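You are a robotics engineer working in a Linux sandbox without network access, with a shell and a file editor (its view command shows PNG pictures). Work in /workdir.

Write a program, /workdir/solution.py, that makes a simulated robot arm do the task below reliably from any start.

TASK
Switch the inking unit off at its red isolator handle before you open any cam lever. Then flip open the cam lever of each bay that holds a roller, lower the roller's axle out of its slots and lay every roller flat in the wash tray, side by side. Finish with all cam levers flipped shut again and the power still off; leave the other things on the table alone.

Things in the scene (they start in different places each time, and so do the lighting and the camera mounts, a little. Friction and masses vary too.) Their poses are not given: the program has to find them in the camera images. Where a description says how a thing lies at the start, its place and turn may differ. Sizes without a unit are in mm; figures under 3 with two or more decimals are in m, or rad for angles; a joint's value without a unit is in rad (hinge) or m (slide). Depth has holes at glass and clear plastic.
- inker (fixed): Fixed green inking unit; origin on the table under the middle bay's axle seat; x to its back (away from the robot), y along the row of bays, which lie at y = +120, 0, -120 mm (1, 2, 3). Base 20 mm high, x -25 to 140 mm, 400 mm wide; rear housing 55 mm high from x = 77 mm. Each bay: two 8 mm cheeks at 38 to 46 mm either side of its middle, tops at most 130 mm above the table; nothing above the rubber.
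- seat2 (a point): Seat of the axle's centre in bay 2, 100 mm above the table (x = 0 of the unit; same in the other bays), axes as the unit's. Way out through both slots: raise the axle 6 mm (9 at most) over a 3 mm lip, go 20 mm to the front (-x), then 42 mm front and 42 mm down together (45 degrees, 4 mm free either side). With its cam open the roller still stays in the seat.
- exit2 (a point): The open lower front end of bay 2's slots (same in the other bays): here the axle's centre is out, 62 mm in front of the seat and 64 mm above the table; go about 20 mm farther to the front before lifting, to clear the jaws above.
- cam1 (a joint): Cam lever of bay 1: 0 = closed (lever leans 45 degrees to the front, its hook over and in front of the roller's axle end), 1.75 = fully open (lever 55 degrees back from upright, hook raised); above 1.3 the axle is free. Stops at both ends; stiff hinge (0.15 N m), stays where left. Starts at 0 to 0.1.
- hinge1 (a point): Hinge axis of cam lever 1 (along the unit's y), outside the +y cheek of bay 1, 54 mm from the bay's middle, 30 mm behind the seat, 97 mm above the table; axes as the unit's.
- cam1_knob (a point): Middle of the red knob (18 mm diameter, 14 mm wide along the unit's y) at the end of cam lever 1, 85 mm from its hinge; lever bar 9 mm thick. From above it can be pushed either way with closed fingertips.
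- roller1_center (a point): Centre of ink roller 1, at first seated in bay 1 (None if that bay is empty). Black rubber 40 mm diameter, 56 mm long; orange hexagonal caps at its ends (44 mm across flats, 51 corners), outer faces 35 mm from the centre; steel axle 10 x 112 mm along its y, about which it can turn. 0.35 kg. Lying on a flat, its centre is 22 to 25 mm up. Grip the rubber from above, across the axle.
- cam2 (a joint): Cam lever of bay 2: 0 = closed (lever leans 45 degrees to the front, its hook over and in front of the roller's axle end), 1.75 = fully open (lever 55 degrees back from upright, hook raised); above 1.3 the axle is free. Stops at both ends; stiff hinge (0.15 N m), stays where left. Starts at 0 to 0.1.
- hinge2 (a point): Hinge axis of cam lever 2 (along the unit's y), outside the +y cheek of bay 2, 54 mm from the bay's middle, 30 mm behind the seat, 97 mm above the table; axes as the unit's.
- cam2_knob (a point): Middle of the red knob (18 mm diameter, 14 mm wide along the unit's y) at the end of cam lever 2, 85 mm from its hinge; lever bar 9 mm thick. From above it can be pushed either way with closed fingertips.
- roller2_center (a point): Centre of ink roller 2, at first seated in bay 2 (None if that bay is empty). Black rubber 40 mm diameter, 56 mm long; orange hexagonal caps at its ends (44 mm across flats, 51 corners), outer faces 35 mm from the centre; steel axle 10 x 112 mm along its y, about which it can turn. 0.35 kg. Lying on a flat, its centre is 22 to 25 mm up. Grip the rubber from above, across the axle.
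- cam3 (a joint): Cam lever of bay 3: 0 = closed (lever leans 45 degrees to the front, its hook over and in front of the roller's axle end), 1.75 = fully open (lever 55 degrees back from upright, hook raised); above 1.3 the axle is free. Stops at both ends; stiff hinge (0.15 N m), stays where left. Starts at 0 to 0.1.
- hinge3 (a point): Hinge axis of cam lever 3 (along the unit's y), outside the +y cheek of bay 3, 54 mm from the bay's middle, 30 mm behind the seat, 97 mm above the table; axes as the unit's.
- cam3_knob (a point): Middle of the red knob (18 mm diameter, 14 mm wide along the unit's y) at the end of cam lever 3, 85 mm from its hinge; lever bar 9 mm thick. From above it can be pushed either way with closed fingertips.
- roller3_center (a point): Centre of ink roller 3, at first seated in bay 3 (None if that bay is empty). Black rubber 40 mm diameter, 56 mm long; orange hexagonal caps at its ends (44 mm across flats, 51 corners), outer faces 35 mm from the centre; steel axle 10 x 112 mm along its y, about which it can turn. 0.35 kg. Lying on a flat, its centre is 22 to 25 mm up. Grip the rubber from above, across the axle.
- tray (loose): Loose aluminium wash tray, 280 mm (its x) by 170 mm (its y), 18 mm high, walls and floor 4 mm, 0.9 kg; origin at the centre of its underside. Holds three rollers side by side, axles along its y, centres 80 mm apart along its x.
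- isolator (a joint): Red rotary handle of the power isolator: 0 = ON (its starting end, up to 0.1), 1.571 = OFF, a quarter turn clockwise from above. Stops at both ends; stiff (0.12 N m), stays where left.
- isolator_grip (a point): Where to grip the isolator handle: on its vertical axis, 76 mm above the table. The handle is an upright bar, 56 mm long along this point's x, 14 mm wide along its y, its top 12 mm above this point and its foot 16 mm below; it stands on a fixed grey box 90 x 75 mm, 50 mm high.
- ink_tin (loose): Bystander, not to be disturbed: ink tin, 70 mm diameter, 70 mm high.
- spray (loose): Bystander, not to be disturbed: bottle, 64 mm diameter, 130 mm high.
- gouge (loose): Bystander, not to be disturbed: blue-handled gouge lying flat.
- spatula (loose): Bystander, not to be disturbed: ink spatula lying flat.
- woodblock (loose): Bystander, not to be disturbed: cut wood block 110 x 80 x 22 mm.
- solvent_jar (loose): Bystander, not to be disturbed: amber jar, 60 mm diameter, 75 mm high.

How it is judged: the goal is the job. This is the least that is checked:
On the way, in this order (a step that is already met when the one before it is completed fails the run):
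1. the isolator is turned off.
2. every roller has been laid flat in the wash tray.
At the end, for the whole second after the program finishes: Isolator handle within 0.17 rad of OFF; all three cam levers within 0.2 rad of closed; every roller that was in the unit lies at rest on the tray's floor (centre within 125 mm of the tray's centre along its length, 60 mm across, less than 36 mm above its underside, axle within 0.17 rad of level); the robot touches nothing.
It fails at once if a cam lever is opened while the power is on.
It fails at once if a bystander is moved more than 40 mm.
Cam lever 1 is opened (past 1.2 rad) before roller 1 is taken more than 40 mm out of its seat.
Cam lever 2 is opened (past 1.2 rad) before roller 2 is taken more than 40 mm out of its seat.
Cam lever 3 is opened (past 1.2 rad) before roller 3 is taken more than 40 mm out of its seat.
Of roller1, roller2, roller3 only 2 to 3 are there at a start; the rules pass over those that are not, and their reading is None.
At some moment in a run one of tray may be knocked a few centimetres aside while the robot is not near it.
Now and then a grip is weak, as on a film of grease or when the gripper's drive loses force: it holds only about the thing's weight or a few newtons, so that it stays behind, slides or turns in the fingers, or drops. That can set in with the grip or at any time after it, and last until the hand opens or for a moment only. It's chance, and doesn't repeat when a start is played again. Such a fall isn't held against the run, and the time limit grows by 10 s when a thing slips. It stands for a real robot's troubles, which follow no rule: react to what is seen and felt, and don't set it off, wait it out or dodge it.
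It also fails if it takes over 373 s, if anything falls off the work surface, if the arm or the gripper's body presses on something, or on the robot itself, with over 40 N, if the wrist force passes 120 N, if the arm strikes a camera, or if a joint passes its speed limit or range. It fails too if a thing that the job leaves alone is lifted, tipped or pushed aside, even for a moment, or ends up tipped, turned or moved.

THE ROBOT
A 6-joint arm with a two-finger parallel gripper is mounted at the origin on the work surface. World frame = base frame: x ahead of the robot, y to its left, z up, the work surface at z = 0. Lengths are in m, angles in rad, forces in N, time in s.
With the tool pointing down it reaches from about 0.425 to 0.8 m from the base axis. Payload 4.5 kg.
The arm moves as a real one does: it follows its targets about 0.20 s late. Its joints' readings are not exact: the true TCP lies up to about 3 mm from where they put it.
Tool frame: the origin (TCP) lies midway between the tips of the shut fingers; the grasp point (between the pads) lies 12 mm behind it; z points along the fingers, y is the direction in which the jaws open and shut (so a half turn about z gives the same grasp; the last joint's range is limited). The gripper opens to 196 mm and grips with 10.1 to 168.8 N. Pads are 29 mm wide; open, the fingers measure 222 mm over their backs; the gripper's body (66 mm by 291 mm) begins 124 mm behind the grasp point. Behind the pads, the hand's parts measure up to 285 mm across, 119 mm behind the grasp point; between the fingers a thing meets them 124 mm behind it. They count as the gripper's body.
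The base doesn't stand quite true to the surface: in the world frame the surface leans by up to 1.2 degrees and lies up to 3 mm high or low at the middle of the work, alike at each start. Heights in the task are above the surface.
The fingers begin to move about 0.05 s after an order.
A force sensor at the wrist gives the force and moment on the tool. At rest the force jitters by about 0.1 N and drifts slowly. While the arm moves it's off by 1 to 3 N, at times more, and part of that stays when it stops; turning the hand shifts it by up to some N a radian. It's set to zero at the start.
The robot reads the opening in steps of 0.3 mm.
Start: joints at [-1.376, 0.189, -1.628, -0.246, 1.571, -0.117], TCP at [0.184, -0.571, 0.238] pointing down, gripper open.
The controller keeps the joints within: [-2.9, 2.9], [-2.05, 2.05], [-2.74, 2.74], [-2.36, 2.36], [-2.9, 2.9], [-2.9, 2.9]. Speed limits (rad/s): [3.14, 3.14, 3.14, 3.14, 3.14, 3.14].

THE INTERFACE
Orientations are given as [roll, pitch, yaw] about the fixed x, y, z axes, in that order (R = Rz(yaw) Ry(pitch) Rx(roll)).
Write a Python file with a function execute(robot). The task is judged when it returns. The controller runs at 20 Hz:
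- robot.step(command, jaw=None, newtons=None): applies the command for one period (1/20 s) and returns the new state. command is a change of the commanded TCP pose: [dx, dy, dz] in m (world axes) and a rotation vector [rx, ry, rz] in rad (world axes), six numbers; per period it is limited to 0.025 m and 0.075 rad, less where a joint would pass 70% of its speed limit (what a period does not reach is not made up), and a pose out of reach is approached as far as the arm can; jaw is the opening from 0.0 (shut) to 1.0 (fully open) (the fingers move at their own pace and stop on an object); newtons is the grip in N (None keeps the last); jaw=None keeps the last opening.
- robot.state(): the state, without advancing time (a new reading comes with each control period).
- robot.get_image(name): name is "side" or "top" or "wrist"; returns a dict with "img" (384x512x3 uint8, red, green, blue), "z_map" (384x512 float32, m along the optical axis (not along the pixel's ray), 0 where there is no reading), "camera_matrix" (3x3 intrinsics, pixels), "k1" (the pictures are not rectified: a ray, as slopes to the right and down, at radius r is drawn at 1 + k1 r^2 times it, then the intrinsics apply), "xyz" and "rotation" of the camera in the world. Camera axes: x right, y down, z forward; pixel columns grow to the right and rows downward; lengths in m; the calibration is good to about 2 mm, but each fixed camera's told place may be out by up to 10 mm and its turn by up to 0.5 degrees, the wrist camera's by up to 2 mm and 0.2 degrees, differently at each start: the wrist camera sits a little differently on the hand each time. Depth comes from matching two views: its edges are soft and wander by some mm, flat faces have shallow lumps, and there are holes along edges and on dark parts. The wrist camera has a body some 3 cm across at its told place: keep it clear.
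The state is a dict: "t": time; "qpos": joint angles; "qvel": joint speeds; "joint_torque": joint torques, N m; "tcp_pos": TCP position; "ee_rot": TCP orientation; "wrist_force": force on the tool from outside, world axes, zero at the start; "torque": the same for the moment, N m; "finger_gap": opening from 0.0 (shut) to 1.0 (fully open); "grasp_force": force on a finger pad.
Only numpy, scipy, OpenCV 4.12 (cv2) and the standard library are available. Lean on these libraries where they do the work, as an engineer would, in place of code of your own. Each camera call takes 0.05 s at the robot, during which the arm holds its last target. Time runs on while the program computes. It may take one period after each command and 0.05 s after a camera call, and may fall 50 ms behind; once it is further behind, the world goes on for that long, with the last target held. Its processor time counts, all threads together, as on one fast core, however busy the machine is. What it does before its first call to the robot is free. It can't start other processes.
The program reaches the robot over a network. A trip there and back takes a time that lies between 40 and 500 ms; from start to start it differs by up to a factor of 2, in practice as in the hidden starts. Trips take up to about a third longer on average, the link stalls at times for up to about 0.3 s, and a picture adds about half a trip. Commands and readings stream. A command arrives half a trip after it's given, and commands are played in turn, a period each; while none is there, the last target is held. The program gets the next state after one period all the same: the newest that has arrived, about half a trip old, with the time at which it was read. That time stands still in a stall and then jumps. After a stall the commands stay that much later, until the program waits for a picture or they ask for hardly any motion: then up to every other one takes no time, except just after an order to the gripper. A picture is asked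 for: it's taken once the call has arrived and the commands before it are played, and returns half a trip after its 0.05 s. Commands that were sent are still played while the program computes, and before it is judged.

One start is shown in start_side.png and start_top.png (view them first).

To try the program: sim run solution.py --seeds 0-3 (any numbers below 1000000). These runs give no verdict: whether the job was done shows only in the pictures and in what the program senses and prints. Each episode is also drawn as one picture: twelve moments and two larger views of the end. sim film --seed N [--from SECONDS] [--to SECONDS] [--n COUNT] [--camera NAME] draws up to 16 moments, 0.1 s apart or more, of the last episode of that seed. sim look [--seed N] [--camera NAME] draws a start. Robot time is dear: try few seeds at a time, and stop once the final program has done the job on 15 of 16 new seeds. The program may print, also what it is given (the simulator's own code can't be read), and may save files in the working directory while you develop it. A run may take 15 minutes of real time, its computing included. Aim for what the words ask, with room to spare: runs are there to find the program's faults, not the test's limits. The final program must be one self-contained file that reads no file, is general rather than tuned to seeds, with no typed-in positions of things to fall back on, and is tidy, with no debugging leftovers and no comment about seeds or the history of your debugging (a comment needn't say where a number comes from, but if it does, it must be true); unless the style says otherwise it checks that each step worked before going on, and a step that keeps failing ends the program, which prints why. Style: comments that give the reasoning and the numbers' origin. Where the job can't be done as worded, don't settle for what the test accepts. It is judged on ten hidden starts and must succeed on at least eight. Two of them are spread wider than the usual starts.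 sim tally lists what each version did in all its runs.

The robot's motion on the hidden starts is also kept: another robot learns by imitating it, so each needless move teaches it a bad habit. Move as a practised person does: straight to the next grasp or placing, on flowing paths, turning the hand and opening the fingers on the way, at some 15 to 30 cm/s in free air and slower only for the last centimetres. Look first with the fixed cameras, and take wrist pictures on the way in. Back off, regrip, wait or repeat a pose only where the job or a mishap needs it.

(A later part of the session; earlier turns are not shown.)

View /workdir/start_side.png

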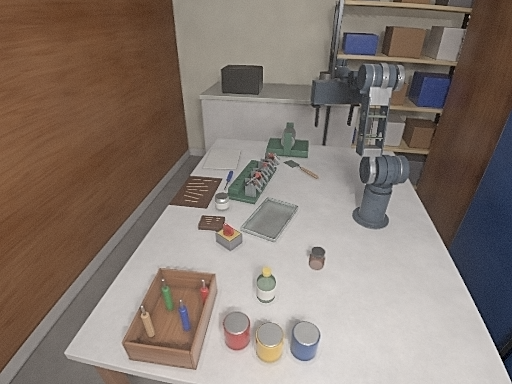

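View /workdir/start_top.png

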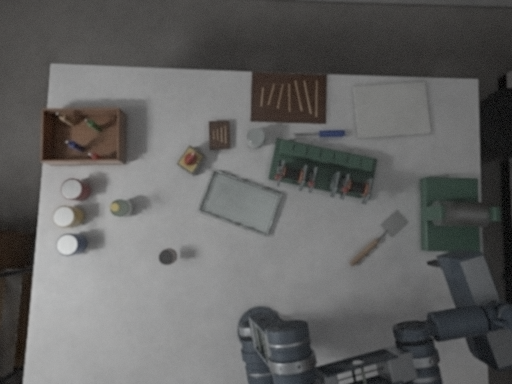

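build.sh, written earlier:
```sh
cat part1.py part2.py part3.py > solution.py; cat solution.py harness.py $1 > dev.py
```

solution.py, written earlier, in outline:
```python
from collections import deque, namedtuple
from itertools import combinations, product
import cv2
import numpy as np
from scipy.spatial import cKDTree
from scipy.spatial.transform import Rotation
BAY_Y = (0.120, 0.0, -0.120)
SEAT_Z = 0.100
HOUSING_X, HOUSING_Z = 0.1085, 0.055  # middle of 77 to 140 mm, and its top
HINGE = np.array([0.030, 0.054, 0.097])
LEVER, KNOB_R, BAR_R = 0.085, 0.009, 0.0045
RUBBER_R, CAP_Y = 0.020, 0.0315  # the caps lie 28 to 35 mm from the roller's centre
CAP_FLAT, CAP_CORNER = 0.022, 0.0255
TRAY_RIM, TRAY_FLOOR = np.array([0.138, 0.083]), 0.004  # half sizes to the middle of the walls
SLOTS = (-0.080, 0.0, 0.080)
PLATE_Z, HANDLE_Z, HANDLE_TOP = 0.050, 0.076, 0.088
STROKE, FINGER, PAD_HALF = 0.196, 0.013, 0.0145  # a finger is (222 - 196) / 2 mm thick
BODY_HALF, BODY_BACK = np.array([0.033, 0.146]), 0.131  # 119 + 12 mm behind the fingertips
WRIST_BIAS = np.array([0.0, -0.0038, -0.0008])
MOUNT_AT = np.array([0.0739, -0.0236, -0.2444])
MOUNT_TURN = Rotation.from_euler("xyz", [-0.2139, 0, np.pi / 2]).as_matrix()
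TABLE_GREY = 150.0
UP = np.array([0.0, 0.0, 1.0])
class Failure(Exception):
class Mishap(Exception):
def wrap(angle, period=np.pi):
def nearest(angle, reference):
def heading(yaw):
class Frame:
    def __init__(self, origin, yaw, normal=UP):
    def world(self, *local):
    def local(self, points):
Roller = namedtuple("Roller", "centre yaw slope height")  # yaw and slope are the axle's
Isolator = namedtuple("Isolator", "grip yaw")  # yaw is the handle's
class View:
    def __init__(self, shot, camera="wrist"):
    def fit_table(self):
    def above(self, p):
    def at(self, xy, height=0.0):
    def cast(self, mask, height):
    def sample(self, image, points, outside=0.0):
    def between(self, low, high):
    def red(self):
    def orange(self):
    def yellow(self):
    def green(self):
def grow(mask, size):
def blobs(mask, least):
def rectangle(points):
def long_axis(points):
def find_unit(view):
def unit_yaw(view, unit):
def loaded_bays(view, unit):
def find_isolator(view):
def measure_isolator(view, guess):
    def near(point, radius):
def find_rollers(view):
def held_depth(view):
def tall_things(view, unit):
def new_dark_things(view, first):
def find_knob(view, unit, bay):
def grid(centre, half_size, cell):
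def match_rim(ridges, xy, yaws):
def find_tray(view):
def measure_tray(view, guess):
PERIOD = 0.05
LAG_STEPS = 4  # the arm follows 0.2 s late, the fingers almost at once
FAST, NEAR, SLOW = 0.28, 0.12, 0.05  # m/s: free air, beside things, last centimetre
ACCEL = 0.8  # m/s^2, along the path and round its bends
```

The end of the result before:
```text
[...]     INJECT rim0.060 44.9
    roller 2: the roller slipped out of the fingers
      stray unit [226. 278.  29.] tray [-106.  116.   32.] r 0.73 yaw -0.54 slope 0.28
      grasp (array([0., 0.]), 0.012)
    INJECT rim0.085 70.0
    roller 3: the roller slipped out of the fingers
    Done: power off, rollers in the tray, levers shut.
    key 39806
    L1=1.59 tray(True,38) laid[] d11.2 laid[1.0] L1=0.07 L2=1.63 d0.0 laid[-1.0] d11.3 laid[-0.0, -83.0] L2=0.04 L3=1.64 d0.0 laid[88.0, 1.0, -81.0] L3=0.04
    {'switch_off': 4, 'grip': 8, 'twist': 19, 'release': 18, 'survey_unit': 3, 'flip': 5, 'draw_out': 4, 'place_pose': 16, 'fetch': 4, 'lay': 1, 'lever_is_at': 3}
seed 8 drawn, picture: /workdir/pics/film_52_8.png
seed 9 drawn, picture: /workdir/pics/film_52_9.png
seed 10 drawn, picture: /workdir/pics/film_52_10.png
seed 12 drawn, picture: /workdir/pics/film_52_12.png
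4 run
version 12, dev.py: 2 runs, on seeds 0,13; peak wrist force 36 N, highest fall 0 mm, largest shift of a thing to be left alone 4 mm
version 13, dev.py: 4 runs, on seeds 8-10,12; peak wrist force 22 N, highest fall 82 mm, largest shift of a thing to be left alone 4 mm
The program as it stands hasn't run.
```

```bash
cd /workdir; python - <<'E'
from solution import *
import pickle
np.set_printoptions(suppress=True,precision=1)
L,I,M=pickle.load(open('data/run_40082.pkl','rb'))
for i,n,sh in I[1:]:
    v=View(sh);o=[]
    for nm,m,h in (('gouge',(v.hue>100)&(v.hue<125)&(v.sat>90)&v.between(.003,.03),.011),('spat',(v.hue>8)&(v.hue<22)&(v.sat>50)&(v.val>90)&v.between(-.002,.03)&(v.points[...,1]<-.3),.01),('wood',(v.hue<20)&(v.sat>50)&v.between(.012,.032)&(np.linalg.norm(v.points[...,:2]-[.61,.08],axis=-1)<.1),.022)):
        b=blobs(m,300)
        if b:c,y,l,w=rectangle(v.cast(max(b,key=lambda b:len(b[0])),h));o.append('%s %s %.3f %dx%d'%(nm,c*1000,y,l*1000,w*1000))
    print(round(L[i][2]['t'],1),o)
E
cat > idle.py <<'E'
import pickle
def execute(robot):
    a=[robot.get_image(n) for n in('top','side')*3]
    for _ in range(900):robot.step([0]*6)
    pickle.dump((a,[robot.get_image(n) for n in('top','side')*3]),open('/workdir/data/idle.pkl','wb'))
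E
sim run idle.py --seeds 0; sim tally | tail -2
```

```text
4.9 ['gouge [313.1 665.9] 0.289 44x15']
9.4 []
13.0 ['gouge [ 692.5 -208.4] 1.377 101x27', 'spat [ 233.4 -375.1] 2.307 87x22']
15.7 ['gouge [ 687.3 -233.1] 1.377 50x25']
23.5 ['wood [604.   86.8] 2.325 99x79']
26.5 ['wood [608.8  80.5] 2.340 114x78']
32.1 ['gouge [ 688.5 -229.2] 1.376 59x26', 'spat [ 251.6 -394.5] 2.311 74x23']
35.5 ['spat [ 290.4 -434.3] 2.259 27x19']
43.6 ['wood [611.   80.2] 2.334 112x78']
46.5 ['wood [610.1  79.5] 2.343 111x78']
52.1 ['spat [ 257.7 -399.4] 2.309 125x20']
seed 0: ran (48.84 s)
  peaks (forces smoothed over 0.04 s; joint_speed as a share of its limit): {'wrist_N': 0.03, 'joint_speed': 0.0}
seed 0 drawn, picture: /workdir/pics/film_53_0.png
1 run
version 14, idle.py: 1 runs, on seeds 0; peak wrist force 0 N, highest fall 0 mm, largest shift of a thing to be left alone 0 mm
The program as it stands hasn't run.
```

```bash
cd /workdir; cat > surv.py <<'E'
_run=Job.run
def _sv(self):
    a=self.arm;o=[]
    for p in ((.38,-.4),(.68,-.12),(.6,.12),(.35,.48)):
        a.move(Leg(pose([*p,.26],-1.3)));a.dwell(14);o.append(a.robot.get_image('wrist'))
    return o
def _r(self):
    A=_sv(self);_run(self);self.arm.move(Leg(raised(self.arm.pose,.26)));B=_sv(self);_pk.dump((A,B),open('/workdir/data/surv.pkl','wb'))
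Job.run=_r
E
sh build.sh surv.py; sim run dev.py --seeds 0; sim tally | tail -2; python - <<'E'
import pickle,cv2,numpy as np
A,B=pickle.load(open('data/surv.pkl','rb'))
cv2.imwrite('a.png',np.vstack([np.hstack([x['img'][:270,:,::-1] for x in A]),np.hstack([x['img'][:270,:,::-1] for x in B]),np.hstack([cv2.absdiff(x['img'],y['img'])[:270].clip(0,85)*3 for x,y in zip(A,B)])]))
E
```

View /workdir/a.png

```text
seed 0: ran (72.27 s, 0.07 s of it while the program computed)
  peaks (forces smoothed over 0.04 s; joint_speed as a share of its limit): {'wrist_N': 11.87, 'joint_speed': 0.41}
  printed:
    Done: power off, rollers in the tray, levers shut.
    key 40082
    L2=1.60 d10.5 laid[-0.0] L2=0.04 L3=1.61 d7.6 tray(True,30) laid[4.0, -81.0] L3=0.04
    {'switch_off': 5, 'grip': 6, 'twist': 11, 'release': 11, 'survey_unit': 4, 'flip': 6, 'draw_out': 4, 'place_pose': 7, 'lever_is_at': 3}
seed 0 drawn, picture: /workdir/pics/film_54_0.png
1 run
version 15, dev.py: 1 runs, on seeds 0; peak wrist force 12 N, highest fall 0 mm, largest shift of a thing to be left alone 17 mm
The program as it stands hasn't run.
```

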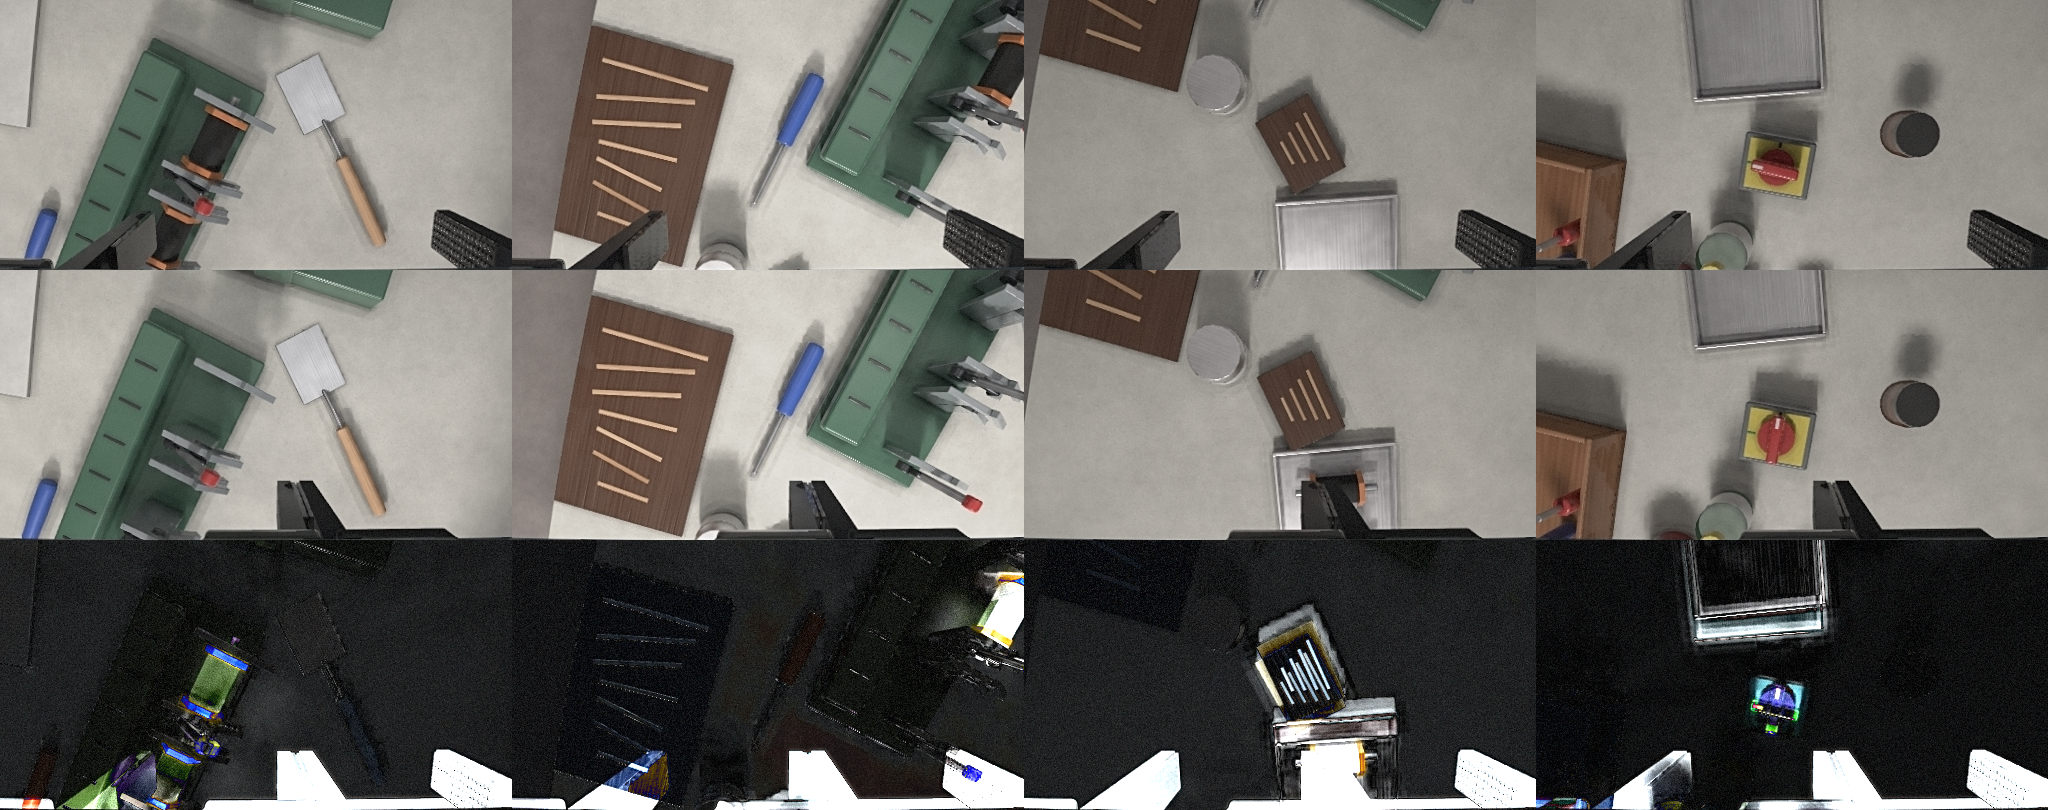

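```bash
cd /workdir; sh build.sh; awk 'length>100{print FILENAME": "FNR}' solution.py; sed -n '1,125p' solution.py; sed -n '/^# -* moving/,$p' solution.py | head -270
```

```bash
cd /workdir; cat part3.py
```

```text
solution.py: 549
solution.py: 631
solution.py: 643
solution.py: 840
solution.py: 917
solution.py: 968
solution.py: 973
solution.py: 998
solution.py: 1119
"""Switch the inking unit off, move its rollers to the wash tray and shut its cam levers.

The top camera gives the rough layout; it may be out by about 25 mm (10 mm in place, 0.5 degrees
over 1.6 m). Everything that is touched is therefore measured again with the wrist camera on the
way in. After the isolator, each loaded bay is finished in turn (open, unload, shut): a shutting
stroke ends at the front, just where the next opening stroke begins.

Lengths are in m, angles in rad, forces in N.
"""
from collections import deque, namedtuple
from itertools import combinations, product

import cv2
import numpy as np
from scipy.spatial import cKDTree
from scipy.spatial.transform import Rotation

cv2.setNumThreads(1)  # the processor time of all threads is charged, so more gain nothing

# Sizes from the task description, in the unit's frame where they belong to the unit.
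BAY_Y = (0.120, 0.0, -0.120)
SEAT_Z = 0.100
HOUSING_X, HOUSING_Z = 0.1085, 0.055  # middle of 77 to 140 mm, and its top
HINGE = np.array([0.030, 0.054, 0.097])
LEVER, KNOB_R, BAR_R = 0.085, 0.009, 0.0045
RUBBER_R, CAP_Y = 0.020, 0.0315  # the caps lie 28 to 35 mm from the roller's centre
CAP_FLAT, CAP_CORNER = 0.022, 0.0255
TRAY_RIM, TRAY_FLOOR = np.array([0.138, 0.083]), 0.004  # half sizes to the middle of the walls
SLOTS = (-0.080, 0.0, 0.080)
PLATE_Z, HANDLE_Z, HANDLE_TOP = 0.050, 0.076, 0.088
STROKE, FINGER, PAD_HALF = 0.196, 0.013, 0.0145  # a finger is (222 - 196) / 2 mm thick
BODY_HALF, BODY_BACK = np.array([0.033, 0.146]), 0.131  # 119 + 12 mm behind the fingertips

# Hand-eye correction, in camera axes. Measured: one fixed point, seen before and after a quarter
# turn of the hand, appears 3.9 mm too far along the tool's -x.
WRIST_BIAS = np.array([0.0, -0.0038, -0.0008])
# The wrist camera in the tool frame, from the poses that the robot reports for the two.
MOUNT_AT = np.array([0.0739, -0.0236, -0.2444])
MOUNT_TURN = Rotation.from_euler("xyz", [-0.2139, 0, np.pi / 2]).as_matrix()

TABLE_GREY = 150.0
UP = np.array([0.0, 0.0, 1.0])


class Failure(Exception):
    """A step keeps failing, so the program ends."""


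class Mishap(Exception):
    """A step went wrong in a way that a fresh look and another try may mend."""


def wrap(angle, period=np.pi):
    """The angle brought nearest to zero; grasps and bars repeat every half turn."""
    return (angle + period / 2) % period - period / 2


def nearest(angle, reference):
    return reference + wrap(angle - reference)


def heading(yaw):
    return np.array([np.cos(yaw), np.sin(yaw), 0.0])


class Frame:
    """The place and turn of something that stands on the (slightly leaning) table."""

    def __init__(self, origin, yaw, normal=UP):
        self.origin, self.yaw, self.normal = np.array(origin, float), yaw, normal
        y = np.cross(normal, heading(yaw))
        y /= np.linalg.norm(y)
        self.R = np.column_stack([np.cross(y, normal), y, normal])

    def world(self, *local):
        return self.origin + np.array(local, float) @ self.R.T

    def local(self, points):
        return (points - self.origin) @ self.R


# ------------------------------------------------------------------------------------ seeing

Roller = namedtuple("Roller", "centre yaw slope height")  # yaw and slope are the axle's
Isolator = namedtuple("Isolator", "grip yaw")  # yaw is the handle's


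class View:
    """One picture as world points, with their heights over the table plane seen in it."""

    pixel_rays = {}

    def __init__(self, shot, camera="wrist"):
        self.rgb, self.depth = shot["img"], shot["z_map"]
        self.K, self.k1 = np.asarray(shot["camera_matrix"], float), shot["k1"]
        self.eye = np.asarray(shot["xyz"], float)
        self.R = Rotation.from_euler("xyz", shot["rotation"]).as_matrix()
        if camera == "wrist":
            self.eye = self.eye + self.R @ WRIST_BIAS
        if camera not in self.pixel_rays:
            v, u = np.indices(self.depth.shape, dtype=np.float32)
            slopes = cv2.undistortPoints(np.dstack([u, v]).reshape(-1, 1, 2), self.K,
                                         np.array([self.k1, 0, 0, 0]))
            self.pixel_rays[camera] = np.dstack([slopes.reshape(*u.shape, 2), np.ones_like(u)])
        self.rays = self.pixel_rays[camera] @ self.R.T.astype(np.float32)
        self.points = self.rays * self.depth[..., None] + self.eye.astype(np.float32)
        self.valid = self.depth > 0
        self.plane = self.fit_table()
        self.normal = np.r_[-self.plane[:2], 1.0] / np.linalg.norm(np.r_[self.plane[:2], 1.0])
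        self.height = np.where(self.valid, self.above(self.points), np.nan)
        # The lighting changes from start to start; scale the colours so that the table is one grey.
        table = self.rgb[::5, ::5][abs(self.height[::5, ::5]) < 0.005]
        unclipped = table[table.max(1) <= max(250, table.max(1).min())]
        self.rgb = cv2.transform(self.rgb, np.diag(TABLE_GREY / np.median(unclipped, axis=0)))
        smooth = cv2.GaussianBlur(self.rgb, (3, 3), 0.7)
        self.hue, self.sat, self.val = cv2.split(cv2.cvtColor(smooth, cv2.COLOR_RGB2HSV))

    def fit_table(self):
        """z = a x + b y + c, fitted to an ever thinner band so that things on it drop out."""
        p = self.points[::5, ::5][self.valid[::5, ::5]].astype(float)
        p = p[(abs(p[:, 2]) < 0.04) & (np.hypot(p[:, 0], p[:, 1]) < 1.0)]
        if len(p) < 100:
            raise Failure("the table is not in view")
        terms = np.c_[p[:, :2], np.ones(len(p))]
        plane = np.array([0, 0, np.percentile(p[:, 2], 35)])
# ------------------------------------------------------------------------------------ moving

PERIOD = 0.05
LAG_STEPS = 4  # the arm follows 0.2 s late, the fingers almost at once
FAST, NEAR, SLOW = 0.28, 0.12, 0.05  # m/s: free air, beside things, last centimetre
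ACCEL = 0.8  # m/s^2, along the path and round its bends
# A turn of 1 rad counts as 0.21 m of path: 1.33 rad/s at FAST, under the controller's 1.5.
METRIC = np.array([1, 1, 1, 0.21, 0.21, 0.21])
JOINT_SPEED = 1.3  # rad/s; the controller cuts commands at 70 % of 3.14
COLLISION = 35.0  # N; well above any force that the job needs, well below the 120 N limit

# A leg ends at a pose; its gap is ordered as the hand enters it; its end is rounded by blend.
Leg = namedtuple("Leg", "pose speed gap blend", defaults=(FAST, None, 0.05))


def pose(point, yaw, lean=0.0, tilt=0.0):
    """The fingertips' place, and the hand's turn, lean (about a held axle) and tilt (along it)."""
    return np.r_[point, yaw, lean, tilt]


def attitude(p):
    return Rotation.from_euler("yxz", p[..., [5, 4, 3]] + (0, np.pi, 0))


def shifted(p, offset):
    return pose(p[:3] + offset, *p[3:])


def backed(p, distance):
    """The pose drawn back along the fingers."""
    return shifted(p, -distance * attitude(p).apply(UP))


def raised(p, z):
    return np.r_[p[:2], z, p[3:]]


def in_free_reach(p):
    """A pose in free air, pulled in to the stated reach of the arm."""
    radius = np.hypot(*p[:2])
    return np.r_[p[:2] * np.clip(radius, 0.36, 0.80) / radius, p[2:]]


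def hand_yaw(direction, point, preferred, spare=0.12):
    """The yaw along this direction nearest to the preferred one that the last joint allows.

    That joint reads the base's turn minus the yaw, and the base trails the fingertips' bearing
    because the hand sits 70 mm to the side of the arm (both seen in the joint readings).
    """
    base = np.arctan2(point[1], point[0]) - 0.07 / np.hypot(*point[:2])
    options = nearest(direction, preferred) + np.pi * np.arange(-2, 3)
    return min(options[abs(base - options) < 2.9 - spare], key=lambda yaw: abs(yaw - preferred))


def wrist_line(p):
    """Length and rise of the line from shoulder to wrist pitch joint, and the hand's pitch.

    The lengths here and in arm_joints were fitted to the joint readings.
    """
    fingers = attitude(p).apply(UP)
    x, y, z = (p[..., :3] - 0.3176 * fingers).T
    radius = np.hypot(x, y)
    pitch = np.arctan2((fingers[..., 0] * x + fingers[..., 1] * y) / radius, -fingers[..., 2])
    out = np.sqrt(radius ** 2 - 0.07 ** 2) - 0.2245 * np.cos(pitch)
    up = z - 0.2245 * np.sin(pitch) - 0.2644
    return np.hypot(out, up), np.arctan2(up, out), pitch


def arm_joints(poses):
    """The three pitch joints, up to constants: they swing fast with the arm folded or straight."""
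    span, rise, pitch = wrist_line(poses)
    upper, fore = 0.3739, 0.3106
    elbow = np.arccos((span ** 2 - upper ** 2 - fore ** 2) / (2 * upper * fore))
    shoulder = rise + np.arctan2(fore * np.sin(elbow), upper + fore * np.cos(elbow))
    return np.column_stack([shoulder, elbow, shoulder - elbow - pitch])


def reachable(p):
    span = wrist_line(p)[0]
    return (span > 0.155) & (span < 0.67)  # folded to the elbow's limit 0.150, straight 0.684


def within_reach(poses):
    """The poses, moved radially where need be."""
    poses = poses.copy()
    for _ in range(100):
        beyond = ~reachable(poses)
        if not beyond.any():
            return poses
        radius = np.linalg.norm(poses[beyond, :2], axis=1, keepdims=True)
        poses[beyond, :2] *= 1 + 0.001 * np.sign(0.6 - radius) / radius
    raise Failure("the way leads out of the arm's reach")


def clearance(p, gap, points):
    """Least distance from the points to the hand's body and open fingers, negative if inside."""
    x, y, z = ((points - p[:3]) @ attitude(p).as_matrix()).T
    body = np.max([abs(x) - BODY_HALF[0], abs(y) - BODY_HALF[1], z + BODY_BACK], axis=0)
    fingers = np.max([abs(x) - PAD_HALF, abs(abs(y) - (gap + FINGER) / 2) - FINGER / 2, z], axis=0)
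    return min(body.min(), fingers.min())


def time_path(start, legs):
    """One pose per period along the rounded path, and for each the leg it is in.

    Commands are increments, and what the controller cuts from one is never made up, so the path
    is kept within the arm's reach and well within its speed limits.
    """
    corners = np.array([start] + [leg.pose for leg in legs]) * METRIC
    points, owner = [corners[0]], [0]

    def add(curve, leg):
        for point in curve:
            if np.linalg.norm(point - points[-1]) > 1e-5:
                points.append(point)
                owner.append(leg)

    for i, leg in enumerate(legs):
        before, corner, after = corners[i], corners[i + 1], corners[min(i + 2, len(legs))]
        back, on = np.linalg.norm(before - corner), np.linalg.norm(after - corner)
        cut = min(leg.blend, back / 2, on / 2)
        entry = corner + (before - corner) * cut / max(back, 1e-9)
        leave = corner + (after - corner) * cut / max(on, 1e-9)
        add(np.linspace(points[-1], entry, 4 + int(back / 0.002)), i)
        t = np.linspace(0, 1, 21)[:, None]
        bend = (1 - t) ** 2 * entry + 2 * t * (1 - t) * corner + t ** 2 * leave
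        add(bend[:11], i)
        add(bend[11:], min(i + 1, len(legs) - 1))
    if len(points) < 3:
        return [legs[-1].pose], [len(legs) - 1]
    points, owner = np.array(points), np.array(owner)
    steps = np.diff(points, axis=0)
    ds = np.linalg.norm(steps, axis=1)
    curvature = 2 * np.linalg.norm(np.diff(steps / ds[:, None], axis=0), axis=1) / (ds[1:] + ds[:-1])
    speed = np.array([leg.speed for leg in legs])[owner]
    swing = abs(np.diff(arm_joints(within_reach(points / METRIC)), axis=0)).max(1) / ds
    speed = np.minimum(speed, np.r_[0, JOINT_SPEED / (swing + 1e-9)])
    speed = np.minimum(speed, np.r_[0, np.sqrt(ACCEL / (curvature + 1e-9)), 0])
    for i in range(len(ds)):
        speed[i + 1] = min(speed[i + 1], np.sqrt(speed[i] ** 2 + 2 * ACCEL * ds[i]))
    for i in reversed(range(len(ds))):
        speed[i] = min(speed[i], np.sqrt(speed[i + 1] ** 2 + 2 * ACCEL * ds[i]))
    times = np.r_[0, np.cumsum(2 * ds / (speed[1:] + speed[:-1]))]
    ticks = np.linspace(0, times[-1], int(np.ceil(times[-1] / PERIOD)) + 1)[1:]
    poses = np.column_stack([np.interp(ticks, times, column) for column in points.T]) / METRIC
    return within_reach(poses), owner[np.minimum(np.searchsorted(times, ticks), len(owner) - 1)]


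class Arm:
    """Streams poses to the robot and keeps track of the pose it last commanded."""

    def __init__(self, robot):
        self.robot = robot
        self.state = robot.state()
        self.pose = pose(self.state["tcp_pos"], self.state["ee_rot"][2])
        self.turned = Rotation.from_euler("xyz", self.state["ee_rot"])
        self.tare = np.zeros(3)
        self.recent = deque(maxlen=12)  # force readings, to see through the errors of a move
        self.holding = self.letting_go = False

    @property
    def tcp(self):
        return np.asarray(self.state["tcp_pos"])

    @property
    def gap(self):
        return self.state["finger_gap"] * STROKE

    @property
    def force(self):
        return self.state["wrist_force"] - self.tare

    def look(self, camera="wrist"):
        return View(self.robot.get_image(camera), camera)

    def step(self, target=None, gap=None, newtons=None):
        target = self.pose if target is None else target
        turned = attitude(target)
        command = np.r_[target[:3] - self.pose[:3], (turned * self.turned.inv()).as_rotvec()]
        self.state = self.robot.step(command, None if gap is None else gap / STROKE, newtons)
        self.pose, self.turned = np.array(target), turned
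        self.recent.append(self.state["wrist_force"])

    def dwell(self, steps):
        for _ in range(steps):
            self.step()

    def move(self, *legs, until=None):
        """Follow the legs in one flowing motion; True if `until` cut it short."""
        poses, owners = time_path(self.pose, legs)
        for i, target in enumerate(poses):
            entered = owners[-1] if i == len(poses) - 1 else owners[max(i - LAG_STEPS, 0)]
            gaps = [leg.gap for leg in legs[:entered + 1] if leg.gap is not None]
            self.step(target, gaps[-1] if gaps else None)
            if until and until():
                return True
            self.watch()
        return False

    def watch(self):
        # Readings come late. A force that the hand is already moving away from is old news, and so
        # is one that comes through a grip which has since been let go.
        self.letting_go = self.letting_go and self.state["grasp_force"] > 0.5
        stale = self.letting_go or self.force @ (self.pose[:3] - self.tcp) > 0
        if np.linalg.norm(self.force) > COLLISION and not stale:
            self.give_way()
            self.settle()
            raise Mishap("the hand met something in its way")
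        if self.holding and self.gap < 2 * RUBBER_R - 0.006:
            self.holding = False
            if self.pose[2] < self.tcp[2] - 0.005:
                self.give_way()  # or the fingers would come down on the fallen roller
            raise Mishap("the roller slipped out of the fingers")

    def give_way(self):
        """Make the place where the hand was last read its target, which takes off a contact's load."""
        steps = 1 + int(np.linalg.norm(self.tcp - self.pose[:3]) / 0.010)
        for point in np.linspace(self.pose[:3], self.tcp, steps + 1)[1:]:
            self.step(pose(point, *self.pose[3:]))

    def take_stock(self):
        """At rest in free air after a mishap, start afresh from the pose that the robot reads."""
        if not self.settle(0.0015):
            self.pose[:3] = self.tcp
            self.turned = Rotation.from_euler("xyz", self.state["ee_rot"])

    def settle(self, tolerance=0.001, until=None):
        """Wait until the late readings show the hand at its target, or `until`; False if neither."""
        for _ in range(30):  # the lag, the longest trip and a stall take under 1.5 s together
            if (until and until()) or np.linalg.norm(self.tcp - self.pose[:3]) < tolerance:
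                return True
            self.step()
        return False

    def twist(self, yaw):
        """Turn a gripped handle, yielding to the side force if the hand is off its axis."""
        for target in time_path(self.pose, [Leg(pose(self.pose[:3], yaw), 0.24)])[0]:
            # 0.05 mm/s per N is stable with the arm's measured 25 N/mm and a loop delay of 1 s.
            target[:3] = self.pose[:3] + 0.00005 * PERIOD * np.clip(self.force, -30, 30)
            self.step(target)
        self.dwell(LAG_STEPS)

    def grip(self, width, newtons):
        """Close on a thing of this width, taring the force sensor while the fingers are free."""
        self.dwell(LAG_STEPS)
        self.step(gap=max(width - 0.012, 0), newtons=newtons)
        free, firm = [self.state["wrist_force"]], 0
        for _ in range(40):
            self.step()
            if self.gap > width + 0.003 and self.state["grasp_force"] < 0.5:
                free.append(self.state["wrist_force"])
            firm = firm + 1 if self.state["grasp_force"] > 0.5 else 0
            if firm >= 3:
                break
        self.tare = np.median(free[-4:], axis=0)
        self.give_way()  # the closing fingers have centred the hand on the thing
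        if abs(self.gap - width) > 0.006:
            raise Mishap(f"the fingers closed to {1000 * self.gap:.0f} mm, not {1000 * width:.0f}")

    def release(self, gap):
        """Open the fingers; with the arm's own lag, two periods see them clear before it moves."""
        self.holding, self.letting_go = False, True
        self.step(gap=gap)
        self.step()


# ------------------------------------------------------------------------------------ the job

CRUISE = 0.195  # fingertip height that clears a lever's knob (166 mm) with room to spare
CARRY = 0.105  # low, so that a dropped roller falls little, yet over the 75 mm jar and the tin
```

```text


# ------------------------------------------------------------------------------------ the job

CRUISE = 0.195  # fingertip height that clears a lever's knob (166 mm) with room to spare
CARRY = 0.105  # low, so that a dropped roller falls little, yet over the 75 mm jar and the tin
GRASP = 0.012  # the grasp point lies this far behind the fingertips
ROLLER_GRIP, HANDLE_GRIP = 35.0, 15.0  # ten times the roller's weight; thrice the handle's need
OPEN_GAP, TRAY_GAP, HANDLE_GAP = 0.060, 0.054, 0.040
LIFTED = 1.8  # N; half the roller's weight, and above the sensor's error in slow moves
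# Strokes end just short of the open stop (1.75) and lightly on the shut one (0).
OPEN, SHUT = 1.70, -0.02
# The axle's way out, in the unit's x and z: over the lip, down the ramp, clear of the jaws.
WAY_OUT = np.array([(0.0, 0.106), (-0.020, 0.106), (-0.062, 0.064), (-0.088, 0.064)])
LANE_X, LANE_END = -0.102, 0.25  # rollers pass in front of the jaws and turn beyond the unit


class Job:
    def __init__(self, robot):
        self.arm = Arm(robot)
        for tries_left in (2, 1, 0):
            try:
                self.top = self.arm.look("top")
                self.unit, self.tray = find_unit(self.top), find_tray(self.top)
                self.isolator = find_isolator(self.top)
                self.bays = loaded_bays(self.top, self.unit)
                if len(self.bays) < 2:
                    raise Mishap("fewer than two rollers are seen in the unit")
                break
            except Mishap as why:
                if not tries_left:
                    raise Failure(why) from None
        self.tall = tall_things(self.top, self.unit)
        self.top_error = np.zeros(3)  # what to add to a place seen by the top camera
        self.angles = [0.0, 0.0, 0.0]  # of the levers, as last seen
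        self.laid = []  # places of the rollers in the tray, along its length
        self.felt = 0.0  # how much further back than seen the last roller was felt to sit
        self.depth = GRASP  # of the held roller's centre behind the fingertips
        self.tilt = 0.0  # of the hand when the held roller is level

    def run(self):
        self.switch_off()
        self.survey_unit()
        for done, bay in enumerate(self.bays):
            self.flip(bay, OPEN)
            self.unload(bay, done + 1)
            self.flip(bay, SHUT)
        self.arm.move(Leg(backed(self.arm.pose, 0.04), NEAR))

    # ---- getting about

    def over(self, p, height):
        """The pose at this height over the table, which leans."""
        return raised(p, (self.top.at(p[:2], height) + self.top_error)[2])

    def legs_to(self, goal, gap=None):
        """Up out of the things, if the hand is among them, and across to above the goal."""
        here, legs = self.arm.pose, []
        above, up = in_free_reach(self.over(goal, CRUISE)), self.over(here, CRUISE)
        if up[2] - here[2] > 0.02:
            up = pose(backed(here, up[2] - here[2])[:3], here[3])
            legs.append(Leg(in_free_reach(up), blend=0.025))
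        middle = (here + above) / 2
        radius = np.hypot(*middle[:2])
        if radius < min(0.42, np.hypot(*here[:2]), np.hypot(*above[:2])) - 0.02:
            middle[:2] *= 0.46 / radius  # bow out round the robot's base
            legs.append(Leg(raised(middle, max(middle[2], above[2])), gap=gap, blend=0.3))
        return legs + [Leg(above, gap=gap, blend=0.04)]

    def view_pose(self, point, yaw):
        """Over a point, set back by 40 mm so that the fingers hide none of it."""
        return in_free_reach(self.over(pose(point - 0.04 * heading(yaw), yaw), CRUISE))

    def look_at(self, point):
        yaw = self.arm.pose[3]
        self.arm.move(*self.legs_to(self.view_pose(point, hand_yaw(yaw, point, yaw))))
        return self.arm.look()

    def unit_points(self):
        """The high points of the unit: its levers as they now stand, and its cheeks."""
        points = []
        for middle, angle in zip(BAY_Y, self.angles):
            lever = np.array([np.sin(angle - np.pi / 4), 0, np.cos(angle - np.pi / 4)])
            points += [HINGE + (dx, middle + dy, KNOB_R) + reach * lever for reach, dx, dy
                       in product((0.045, 0.065, LEVER), (-KNOB_R, KNOB_R), (-0.007, 0.007))]
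            points += [(x, middle + y, 0.130) for x in (-0.03, 0, 0.03) for y in (-0.046, 0.046)]
        return self.unit.origin + np.array(points) @ self.unit.R.T

    def obstacles(self):
        return np.vstack([self.unit_points(), self.tall + self.top_error])

    # ---- the isolator

    def switch_off(self):
        arm, handle = self.arm, self.isolator
        # Of the two ways to hold the handle, take the one that ends nearer the yaw for the unit.
        yaw = hand_yaw(handle.yaw - np.pi / 2, handle.grip, self.unit.yaw - np.pi / 2, 0.3)
        yaw += np.pi / 2
        hover = pose(handle.grip + 0.07 * UP - 0.03 * heading(yaw), yaw)
        way = hover[:3] - arm.pose[:3]
        arm.move(*self.legs_to(shifted(hover, -0.08 * way / np.linalg.norm(way)), HANDLE_GAP),
                 Leg(hover))
        for attempt in range(6):
            try:
                handle, on_yaw = measure_isolator(arm.look(), handle.grip)
                self.top_error = handle.grip - self.isolator.grip
                to_go = np.pi / 2 - nearest(on_yaw - handle.yaw, np.pi / 4)
                if abs(to_go) < 0.07:
                    self.tray.origin += self.top_error
                    return
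                if attempt == 5:
                    break
                yaw = hand_yaw(handle.yaw - to_go, handle.grip, arm.pose[3] - to_go) + to_go
                grasp = pose(handle.grip - 0.010 * UP, yaw)  # tips 6 mm over the handle's foot
                arm.move(Leg(backed(grasp, 0.035), gap=HANDLE_GAP), *self.down_to(grasp))
                arm.grip(0.014, HANDLE_GRIP)
                arm.twist(yaw - to_go - 0.03)  # just on to the stop: the light grip gives way there
            except Mishap as why:
                print(f"isolator: {why}")
            arm.release(HANDLE_GAP)
            yaw = arm.pose[3]
            hover = pose(handle.grip + 0.07 * UP - 0.03 * heading(yaw), yaw)
            arm.move(Leg(raised(arm.pose, hover[2] - 0.035)), Leg(hover))
        raise Failure("the isolator will not turn off, so no lever was opened")

    # ---- the levers

    def survey_unit(self):
        """Measure the unit from above the place where the first stroke begins."""
        bay = self.bays[0]
        self.unit.origin[2] += self.top_error[2]
        self.arm.move(*self.legs_to(self.finger_at(bay, 0.0, -1), 0.0))
        for _ in range(3):
            view = self.arm.look()
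            self.unit = Frame(self.unit.origin, unit_yaw(view, self.unit), view.normal)
            if self.anchor(view, bay, 0.04):
                return
            self.arm.move(Leg(self.view_pose(self.unit.world(0, BAY_Y[bay], 0), self.arm.pose[3])))
        raise Failure(f"no roller is seen in bay {bay + 1}")

    def anchor(self, view, bay, doubt):
        """Pin the unit's place to the roller seated in this bay; False if none is seen."""
        for roller in find_rollers(view):
            offset = self.unit.local(roller.centre)[:2] - (0, BAY_Y[bay])
            if np.linalg.norm(offset) < doubt and abs(roller.height - SEAT_Z) < 0.008:
                self.unit.origin = roller.centre - self.unit.R @ (0, BAY_Y[bay], roller.height)
                return True
        return False

    def finger_at(self, bay, angle, side, spare=0.0):
        """The shut fingers touching the lever at this angle, from the front (-1) or back (+1).

        The pads grip well, and a knob that sticks to them while it leans their way jams the lever.
        So the tips start far below the knob and rise faster than it does: friction then helps it
        up. Past upright they stay 7 mm below its middle and bear on the bar.
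        """
        tilt = angle - np.pi / 4
        away = -side * tilt
        below = 0.007 + 0.036 * min(away, 0) ** 2 + spare
        beside = max(KNOB_R, (BAR_R + below * np.sin(away)) / np.cos(away)) + FINGER + spare
        tip = HINGE + (LEVER * np.sin(tilt) + side * beside, BAY_Y[bay], LEVER * np.cos(tilt) - below)
        return pose(self.unit.world(*tip), self.unit.yaw - np.pi / 2)

    def flip(self, bay, goal):
        """Push the bay's lever open or shut along its arc, and see that it got there."""
        arm, side = self.arm, -1 if goal == OPEN else 1
        start = 0.0 if goal == OPEN else 1.75
        for attempt in range(4):
            ready = self.finger_at(bay, start, side, 0.007)
            angles = np.linspace(start, goal - side * 0.02 * attempt, 11)
            try:
                arm.move(*self.legs_to(ready, 0.0), Leg(ready, 0.18, blend=0.003),
                         *[Leg(self.finger_at(bay, angle, side), speed)
                           for angle, speed in zip(angles, [0.08] * 2 + [0.13] * 8 + [0.07])])
                arm.dwell(LAG_STEPS - 1)
                if self.lever_is_at(arm.look(), bay, goal):
                    return
            except Mishap as why:
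                print(f"lever {bay + 1}: {why}")
            arm.move(Leg(shifted(arm.pose, side * 0.005 * self.unit.R[:, 0]), NEAR))
            if self.lever_is_at(self.look_at(self.unit.world(0, BAY_Y[bay] + 0.02, 0)), bay, goal):
                return
            start = self.angles[bay]
        raise Failure(f"lever {bay + 1} will not {'open' if goal == OPEN else 'shut'}")

    def lever_is_at(self, view, bay, goal):
        if goal == OPEN:
            self.anchor(view, bay, 0.012)  # the same picture serves for the grasp that follows
        angle = find_knob(view, self.unit, bay)
        if angle is None:
            return False
        self.angles[bay] = np.clip(angle, 0, 1.75)
        return angle > 1.45 if goal == OPEN else angle < 0.12  # needed: over 1.3, under 0.2

    # ---- the rollers

    def unload(self, bay, count):
        """Bring the bay's roller to the tray, until `count` rollers are seen lying well there."""
        arm, stray, lost_at = self.arm, None, None
        for attempt in range(10):
            try:
                if lost_at is not None:
                    arm.release(TRAY_GAP)
                    view = self.look_at(lost_at)
                else:
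                    if arm.holding:
                        arm.move(*self.carry_legs(backed(arm.pose, 0.03)))
                    elif stray:
                        self.fetch(stray, bay)
                    else:
                        self.draw_out(bay, 0.0)
                    view = self.lay()
                if attempt:
                    arm.take_stock()
                stray, lost_at = self.find_stray(view, bay, count), None
                if stray is None:
                    return
            except Mishap as why:
                print(f"roller {bay + 1}: {why}")
                lost_at = None if arm.holding else arm.tcp
        raise Failure(f"roller {bay + 1} could not be laid in the tray")

    def draw_out(self, bay, x):
        """Take the roller from x along its slots (0 is the seat) to above the tray."""
        arm, unit, middle, felt = self.arm, self.unit, BAY_Y[bay], self.felt

        def holding_at(x, z):
            return pose(unit.world(x + felt, middle, z - GRASP), unit.yaw - np.pi / 2)

        def in_slots():
            along, across, _ = unit.local(arm.pose[:3])
            return along > -0.045 and abs(across - middle) < 0.01

        def slipping():
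            return in_slots() and arm.state["grasp_force"] < 0.4 * ROLLER_GRIP

        for attempt in range(4):
            # Let go, the axle lies this far under the way out: in the seat, on the lip, on the ramp.
            play = 0.006 if x > -0.004 else 0.003 if x > -0.020 else 0.0055
            grasp = holding_at(x, np.interp(-x, -WAY_OUT[:, 0], WAY_OUT[:, 1]) - play)
            if attempt:
                arm.release(0.048)  # a fresh grip; the fingers stay close enough to fence it in
                arm.move(Leg(grasp, SLOW))
            elif unit.local(arm.pose[:3])[2] < 0.17:  # at the open knob: open once beside it
                arm.move(Leg(pose(unit.world(0.05, middle + 0.02, 0.168), grasp[3]), blend=0.02),
                         Leg(backed(grasp, 0.07), gap=OPEN_GAP, blend=0.02), *self.down_to(grasp))
            else:
                arm.move(*self.legs_to(grasp, OPEN_GAP), *self.down_to(grasp))
            arm.grip(2 * RUBBER_R, ROLLER_GRIP)
            shift = arm.pose - grasp  # the slots lie where the roller was felt, not where seen
            if x == 0:
                self.felt = felt + shift[:3] @ unit.R[:, 0]
            arm.move(Leg(backed(arm.pose, play), SLOW))
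            arm.settle(0.0025)
            if -arm.force[2] < LIFTED or slipping():
                print(f"roller {bay + 1}: the grip does not lift it")
                continue
            arm.holding, self.depth, self.tilt = True, GRASP, 0.0
            way = [Leg(holding_at(*point) + shift, speed, blend=blend) for point, speed, blend
                   in zip(WAY_OUT[1:], (0.04, 0.07, NEAR), (0.002, 0.003, 0.006))
                   if point[0] < x - 0.002]
            try:
                if not arm.move(*way, *self.carry_legs(way[-1].pose)[1:], until=slipping):
                    return
                print(f"roller {bay + 1}: the grip weakened in the slots")
            except Mishap as why:
                if not in_slots():
                    raise
                print(f"roller {bay + 1}: {why}")
            x = min(unit.local(arm.pose[:3] - shift[:3])[0] - felt, 0.0)
        arm.holding = False
        raise Mishap("it does not come out of its slots")

    @staticmethod
    def down_to(goal):
        return [Leg(backed(goal, 0.02), 0.16), Leg(goal, 0.08)]

    def carry_legs(self, start):
        """Via `start` to above the tray, keeping low and going round the unit, not over it."""
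        goal = self.place_pose(start[3])
        (x, y, _), (goal_x, goal_y, _) = self.unit.local(np.array([start[:3], goal[:3]]))
        route = [start[:3]]
        if x < 0 and abs(y) < LANE_END:
            route = [self.unit.world(min(x, LANE_X), y, 0)]
            if goal_x > LANE_X - 0.03 and abs(goal_y) > LANE_END + 0.02:
                route.append(self.unit.world(LANE_X, np.sign(goal_y) * LANE_END, 0))
        route = [pose(point, start[3], 0, self.tilt) for point in route]
        route.append(pose(goal[:3], goal[3], 0, self.tilt))
        track = cKDTree(np.vstack([np.linspace(a[:2], b[:2], 40) for a, b in zip(route, route[1:])]))
        height = CARRY
        for points, room in ((self.unit_points(), 0.055), (self.tall + self.top_error, 0.085)):
            beneath = points[track.query(points[:, :2])[0] < room]
            height = np.max(self.top.above(beneath - self.top_error) + 0.035, initial=height)
        route = [self.over(p, max(height, self.top.above(start[:3] - self.top_error))) for p in route]
        return [Leg(start, NEAR, blend=0.01), Leg(route[0], blend=0.03), *map(Leg, route[1:])]

    def place_pose(self, yaw):
        """The pose that lays the held roller in the best free place of the tray."""
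        tray = self.tray
        # 92 mm leaves a finger room at the end wall, and 64 mm between centres beside a roller.
        places = np.linspace(-0.092, 0.092, 93)
        room = np.min([abs(places - x) for x in self.laid + [np.inf]], axis=0)
        free = places[room >= min(0.064, room.max())]
        if room.max() < 2 * CAP_CORNER:
            raise Failure("there is no room left in the tray")
        obstacles, options = self.obstacles(), []
        for slot in SLOTS:
            x = free[np.argmin(abs(free - slot))]
            centre = tray.world(x, 0, TRAY_FLOOR + CAP_FLAT)
            turn = hand_yaw(tray.yaw + np.pi / 2, centre, yaw)
            # A lean lifts the end of the wide hand off a lever nearby; more than 0.2 rad would put
            # a fingertip on the tray's floor.
            for lean in (0.0, -0.1, 0.1, -0.2, 0.2):
                p = backed(pose(centre, turn, lean, self.tilt), -self.depth)
                lack = max(0.010 - clearance(p, TRAY_GAP, obstacles), 0)
                # In order of weight: no contact, a true slot, the middle first (so that two
                # rollers lie side by side), an upright hand, the shorter way.
                options.append((20 * lack + (not reachable(p)) + 4 * abs(x - slot) + abs(slot)
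                                + 0.1 * abs(lean) + 0.02 * np.linalg.norm(centre - self.unit.origin), p))
                if not lack and reachable(p):
                    break
        return min(options, key=lambda option: option[0])[1]

    def see_tray(self, view):
        """Update the tray's place, as it may have been knocked, and the rollers in it."""
        tray = measure_tray(view, self.tray)
        if tray is None:
            return False
        self.tray = Frame(tray.origin, nearest(tray.yaw, self.tray.yaw), tray.normal)
        seen = [self.tray.local(r.centre)[0] for r in find_rollers(view) if self.lies_flat(r)]
        self.laid = seen + [x for x in self.laid if all(abs(x - s) > 0.044 for s in seen)]
        return True

    def lay(self):
        """From above the tray, set the roller down by feel; returns a picture of the result."""
        arm = self.arm
        view = arm.look()
        depth = held_depth(view)
        if depth is None:  # no depth on the rubber, or it has just fallen: the fingers will tell
            arm.dwell(2 * LAG_STEPS)
            arm.watch()
        elif 0 < depth < self.depth - 0.004:  # the reading is good to about 3 mm
            self.depth = depth  # it has slid down in the fingers
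        if not self.see_tray(view) and not self.see_tray(self.look_at(self.tray.origin)):
            self.look_at(self.unit.world(LANE_X, 0, 0))  # out of the top camera's way
            tray = find_tray(arm.look("top"))
            self.tray = Frame(tray.origin + self.top_error, nearest(tray.yaw, self.tray.yaw))
            raise Mishap("the tray is no longer where it was")
        goal = self.place_pose(arm.pose[3])
        hanging = np.median(arm.recent, axis=0)[2] - arm.tare[2]

        def landed():
            return arm.tcp[2] < goal[2] + 0.025 and arm.force[2] > hanging + 4.0

        arm.move(Leg(backed(goal, 0.055), blend=0.025), Leg(backed(goal, 0.008), NEAR),
                 Leg(goal, 0.03), until=landed)
        arm.settle(0.0015, landed)
        if not landed():
            arm.move(Leg(backed(goal, -0.005), 0.008), until=landed)
        arm.give_way()
        arm.release(TRAY_GAP)
        arm.move(Leg(backed(arm.pose, 0.06), blend=0.02), Leg(self.view_pose(goal[:3], goal[3])))
        return arm.look()

    # ---- checking the tray, and rollers that got away

    def lies_flat(self, roller):
        x, y, z = self.tray.local(roller.centre)
        return abs(x) < 0.115 and abs(y) < 0.045 and z < 0.033 and abs(roller.slope) < 0.1

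    def lies_well(self, roller, view):
        """Flat in the tray, and squarely in a slot unless the fingers cannot get round it."""
        x = self.tray.local(roller.centre)[0]
        square = (abs(wrap(roller.yaw - self.tray.yaw - np.pi / 2)) < 0.25
                  and min(abs(x - slot) for slot in SLOTS) < 0.026)
        return self.lies_flat(roller) and (square or self.grasp_for(roller, view) is None)

    def find_stray(self, view, bay, count):
        """None once `count` rollers are seen lying well in the tray, else one that does not."""
        # The jaws can hide a cap of a roller in front of the bay, hence the three views of it.
        places = [self.tray.origin] + [self.unit.world(x, BAY_Y[bay] + y, 0) for x, y
                                       in ((-0.08, 0), (-0.15, 0.06), (-0.15, -0.06))]
        visited = []
        for _ in range(10):
            rollers = find_rollers(view)
            good = [r for r in rollers if self.lies_well(r, view)]
            tray_seen = len(good) >= count or self.see_tray(view)
            good = [r for r in rollers if self.lies_well(r, view)]
            if len(good) >= count:
                self.laid = [self.tray.local(r.centre)[0] for r in good]
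                return None
            for roller in rollers:
                seated = any(np.linalg.norm(roller.centre - self.unit.world(0, y, SEAT_Z)) < 0.02
                             for y in BAY_Y[bay + 1:])
                by_tray = np.linalg.norm(roller.centre - self.tray.origin) < 0.17
                if not (seated or any(roller is r for r in good) or (by_tray and not tray_seen)):
                    return roller
            hints = [p + self.top_error for p in new_dark_things(self.arm.look("top"), self.top)]
            hints = [p for p in hints if (abs(self.tray.local(p)[:2]) > TRAY_RIM).any()]
            fresh = [p for p in hints + places
                     if all(np.linalg.norm((p - q)[:2]) > 0.04 for q in visited)]
            if not fresh:
                break
            visited.append(fresh[0])
            view = self.look_at(fresh[0])
        raise Failure(f"roller {bay + 1} is not to be seen anywhere")

    def grasp_for(self, roller, view):
        """The clearest grasp of a loose roller as (pose, depth), or None if there is no room."""
        frame = Frame(roller.centre, hand_yaw(roller.yaw, roller.centre, self.arm.pose[3]))
        seen = view.points[view.between(0.011, 0.17) & ~grow(view.height > 0.175, 9)][::3]
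        p = abs(frame.local(seen))
        own = (p[:, 0] < 0.06) & (p[:, 1] < 0.028) & (p[:, 2] < 0.04)
        points = np.vstack([seen[~own & (p.max(1) < 0.2)], self.obstacles()])
        options = []
        for lean, tilt, along, depth in product(np.arange(-3, 4) / 10, np.arange(-2, 3) * 0.15,
                                                (0, -0.008, 0.008), (GRASP, 0.007)):
            lowest = (depth * np.cos(lean) + (TRAY_GAP / 2 + FINGER) * abs(np.sin(lean))
                      + PAD_HALF * abs(np.sin(tilt)))
            grasp = backed(pose(frame.world(along, 0, 0), frame.yaw, lean, tilt), -depth)
            if lowest < CAP_FLAT - 0.002 and reachable(grasp):
                room = min(clearance(grasp, TRAY_GAP, points), 0.006)
                if room > -0.003:  # depth's soft edges make things look that much too wide
                    plain = 0.3 * depth - 0.01 * abs(lean) - 0.02 * abs(tilt) - 0.2 * abs(along)
                    options.append((room + plain, grasp, depth))
        return max(options, key=lambda option: option[0])[1:] if options else None

    def fetch(self, roller, bay):
        """Take a roller from wherever it has come to lie to above the tray."""
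        arm, unit = self.arm, self.unit
        x, y, z = unit.local(roller.centre)
        if x > -0.055 and abs(y - BAY_Y[bay]) < 0.012 and z > 0.06:
            return self.draw_out(bay, min(x, 0.0))
        yaw = hand_yaw(roller.yaw, roller.centre, arm.pose[3])
        arm.move(*self.legs_to(self.view_pose(roller.centre, yaw), TRAY_GAP))
        view = arm.look()
        near = [r for r in find_rollers(view) if np.linalg.norm(r.centre - roller.centre) < 0.03]
        if near:
            roller = near[0]
        elif (np.linalg.norm(view.points - roller.centre - RUBBER_R * UP, axis=-1) < 0.008).sum() < 30:
            raise Mishap("it has moved since it was seen")
        x, y, _ = unit.local(roller.centre)
        found = self.grasp_for(roller, view)
        if found is None:
            raise Failure(f"roller {bay + 1} lies where the hand cannot get at it")
        grasp, self.depth = found
        self.tilt = grasp[5]
        arm.move(Leg(backed(grasp, 0.15), blend=0.02), *self.down_to(grasp))
        arm.grip(2 * RUBBER_R, ROLLER_GRIP)
        arm.holding = True
        if self.lies_flat(roller):
            self.laid = [x for x in self.laid if abs(x - self.tray.local(roller.centre)[0]) > 0.03]
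        if x > LANE_X and x < 0 and abs(y) < LANE_END:  # under the jaws: out to the front first
            low = shifted(arm.pose, 0.012 * UP)
            out = shifted(low, (LANE_X - x) * unit.R[:, 0])
            arm.move(Leg(low, SLOW, blend=0.004), *self.carry_legs(out))
        else:
            arm.move(Leg(backed(arm.pose, 0.008), SLOW), *self.carry_legs(backed(arm.pose, 0.05)))


def execute(robot):
    try:
        Job(robot).run()
    except (Failure, Mishap) as why:
        print(f"Stopped: {why}.")
    else:
        print("Done: power off, rollers in the tray, levers shut.")
```

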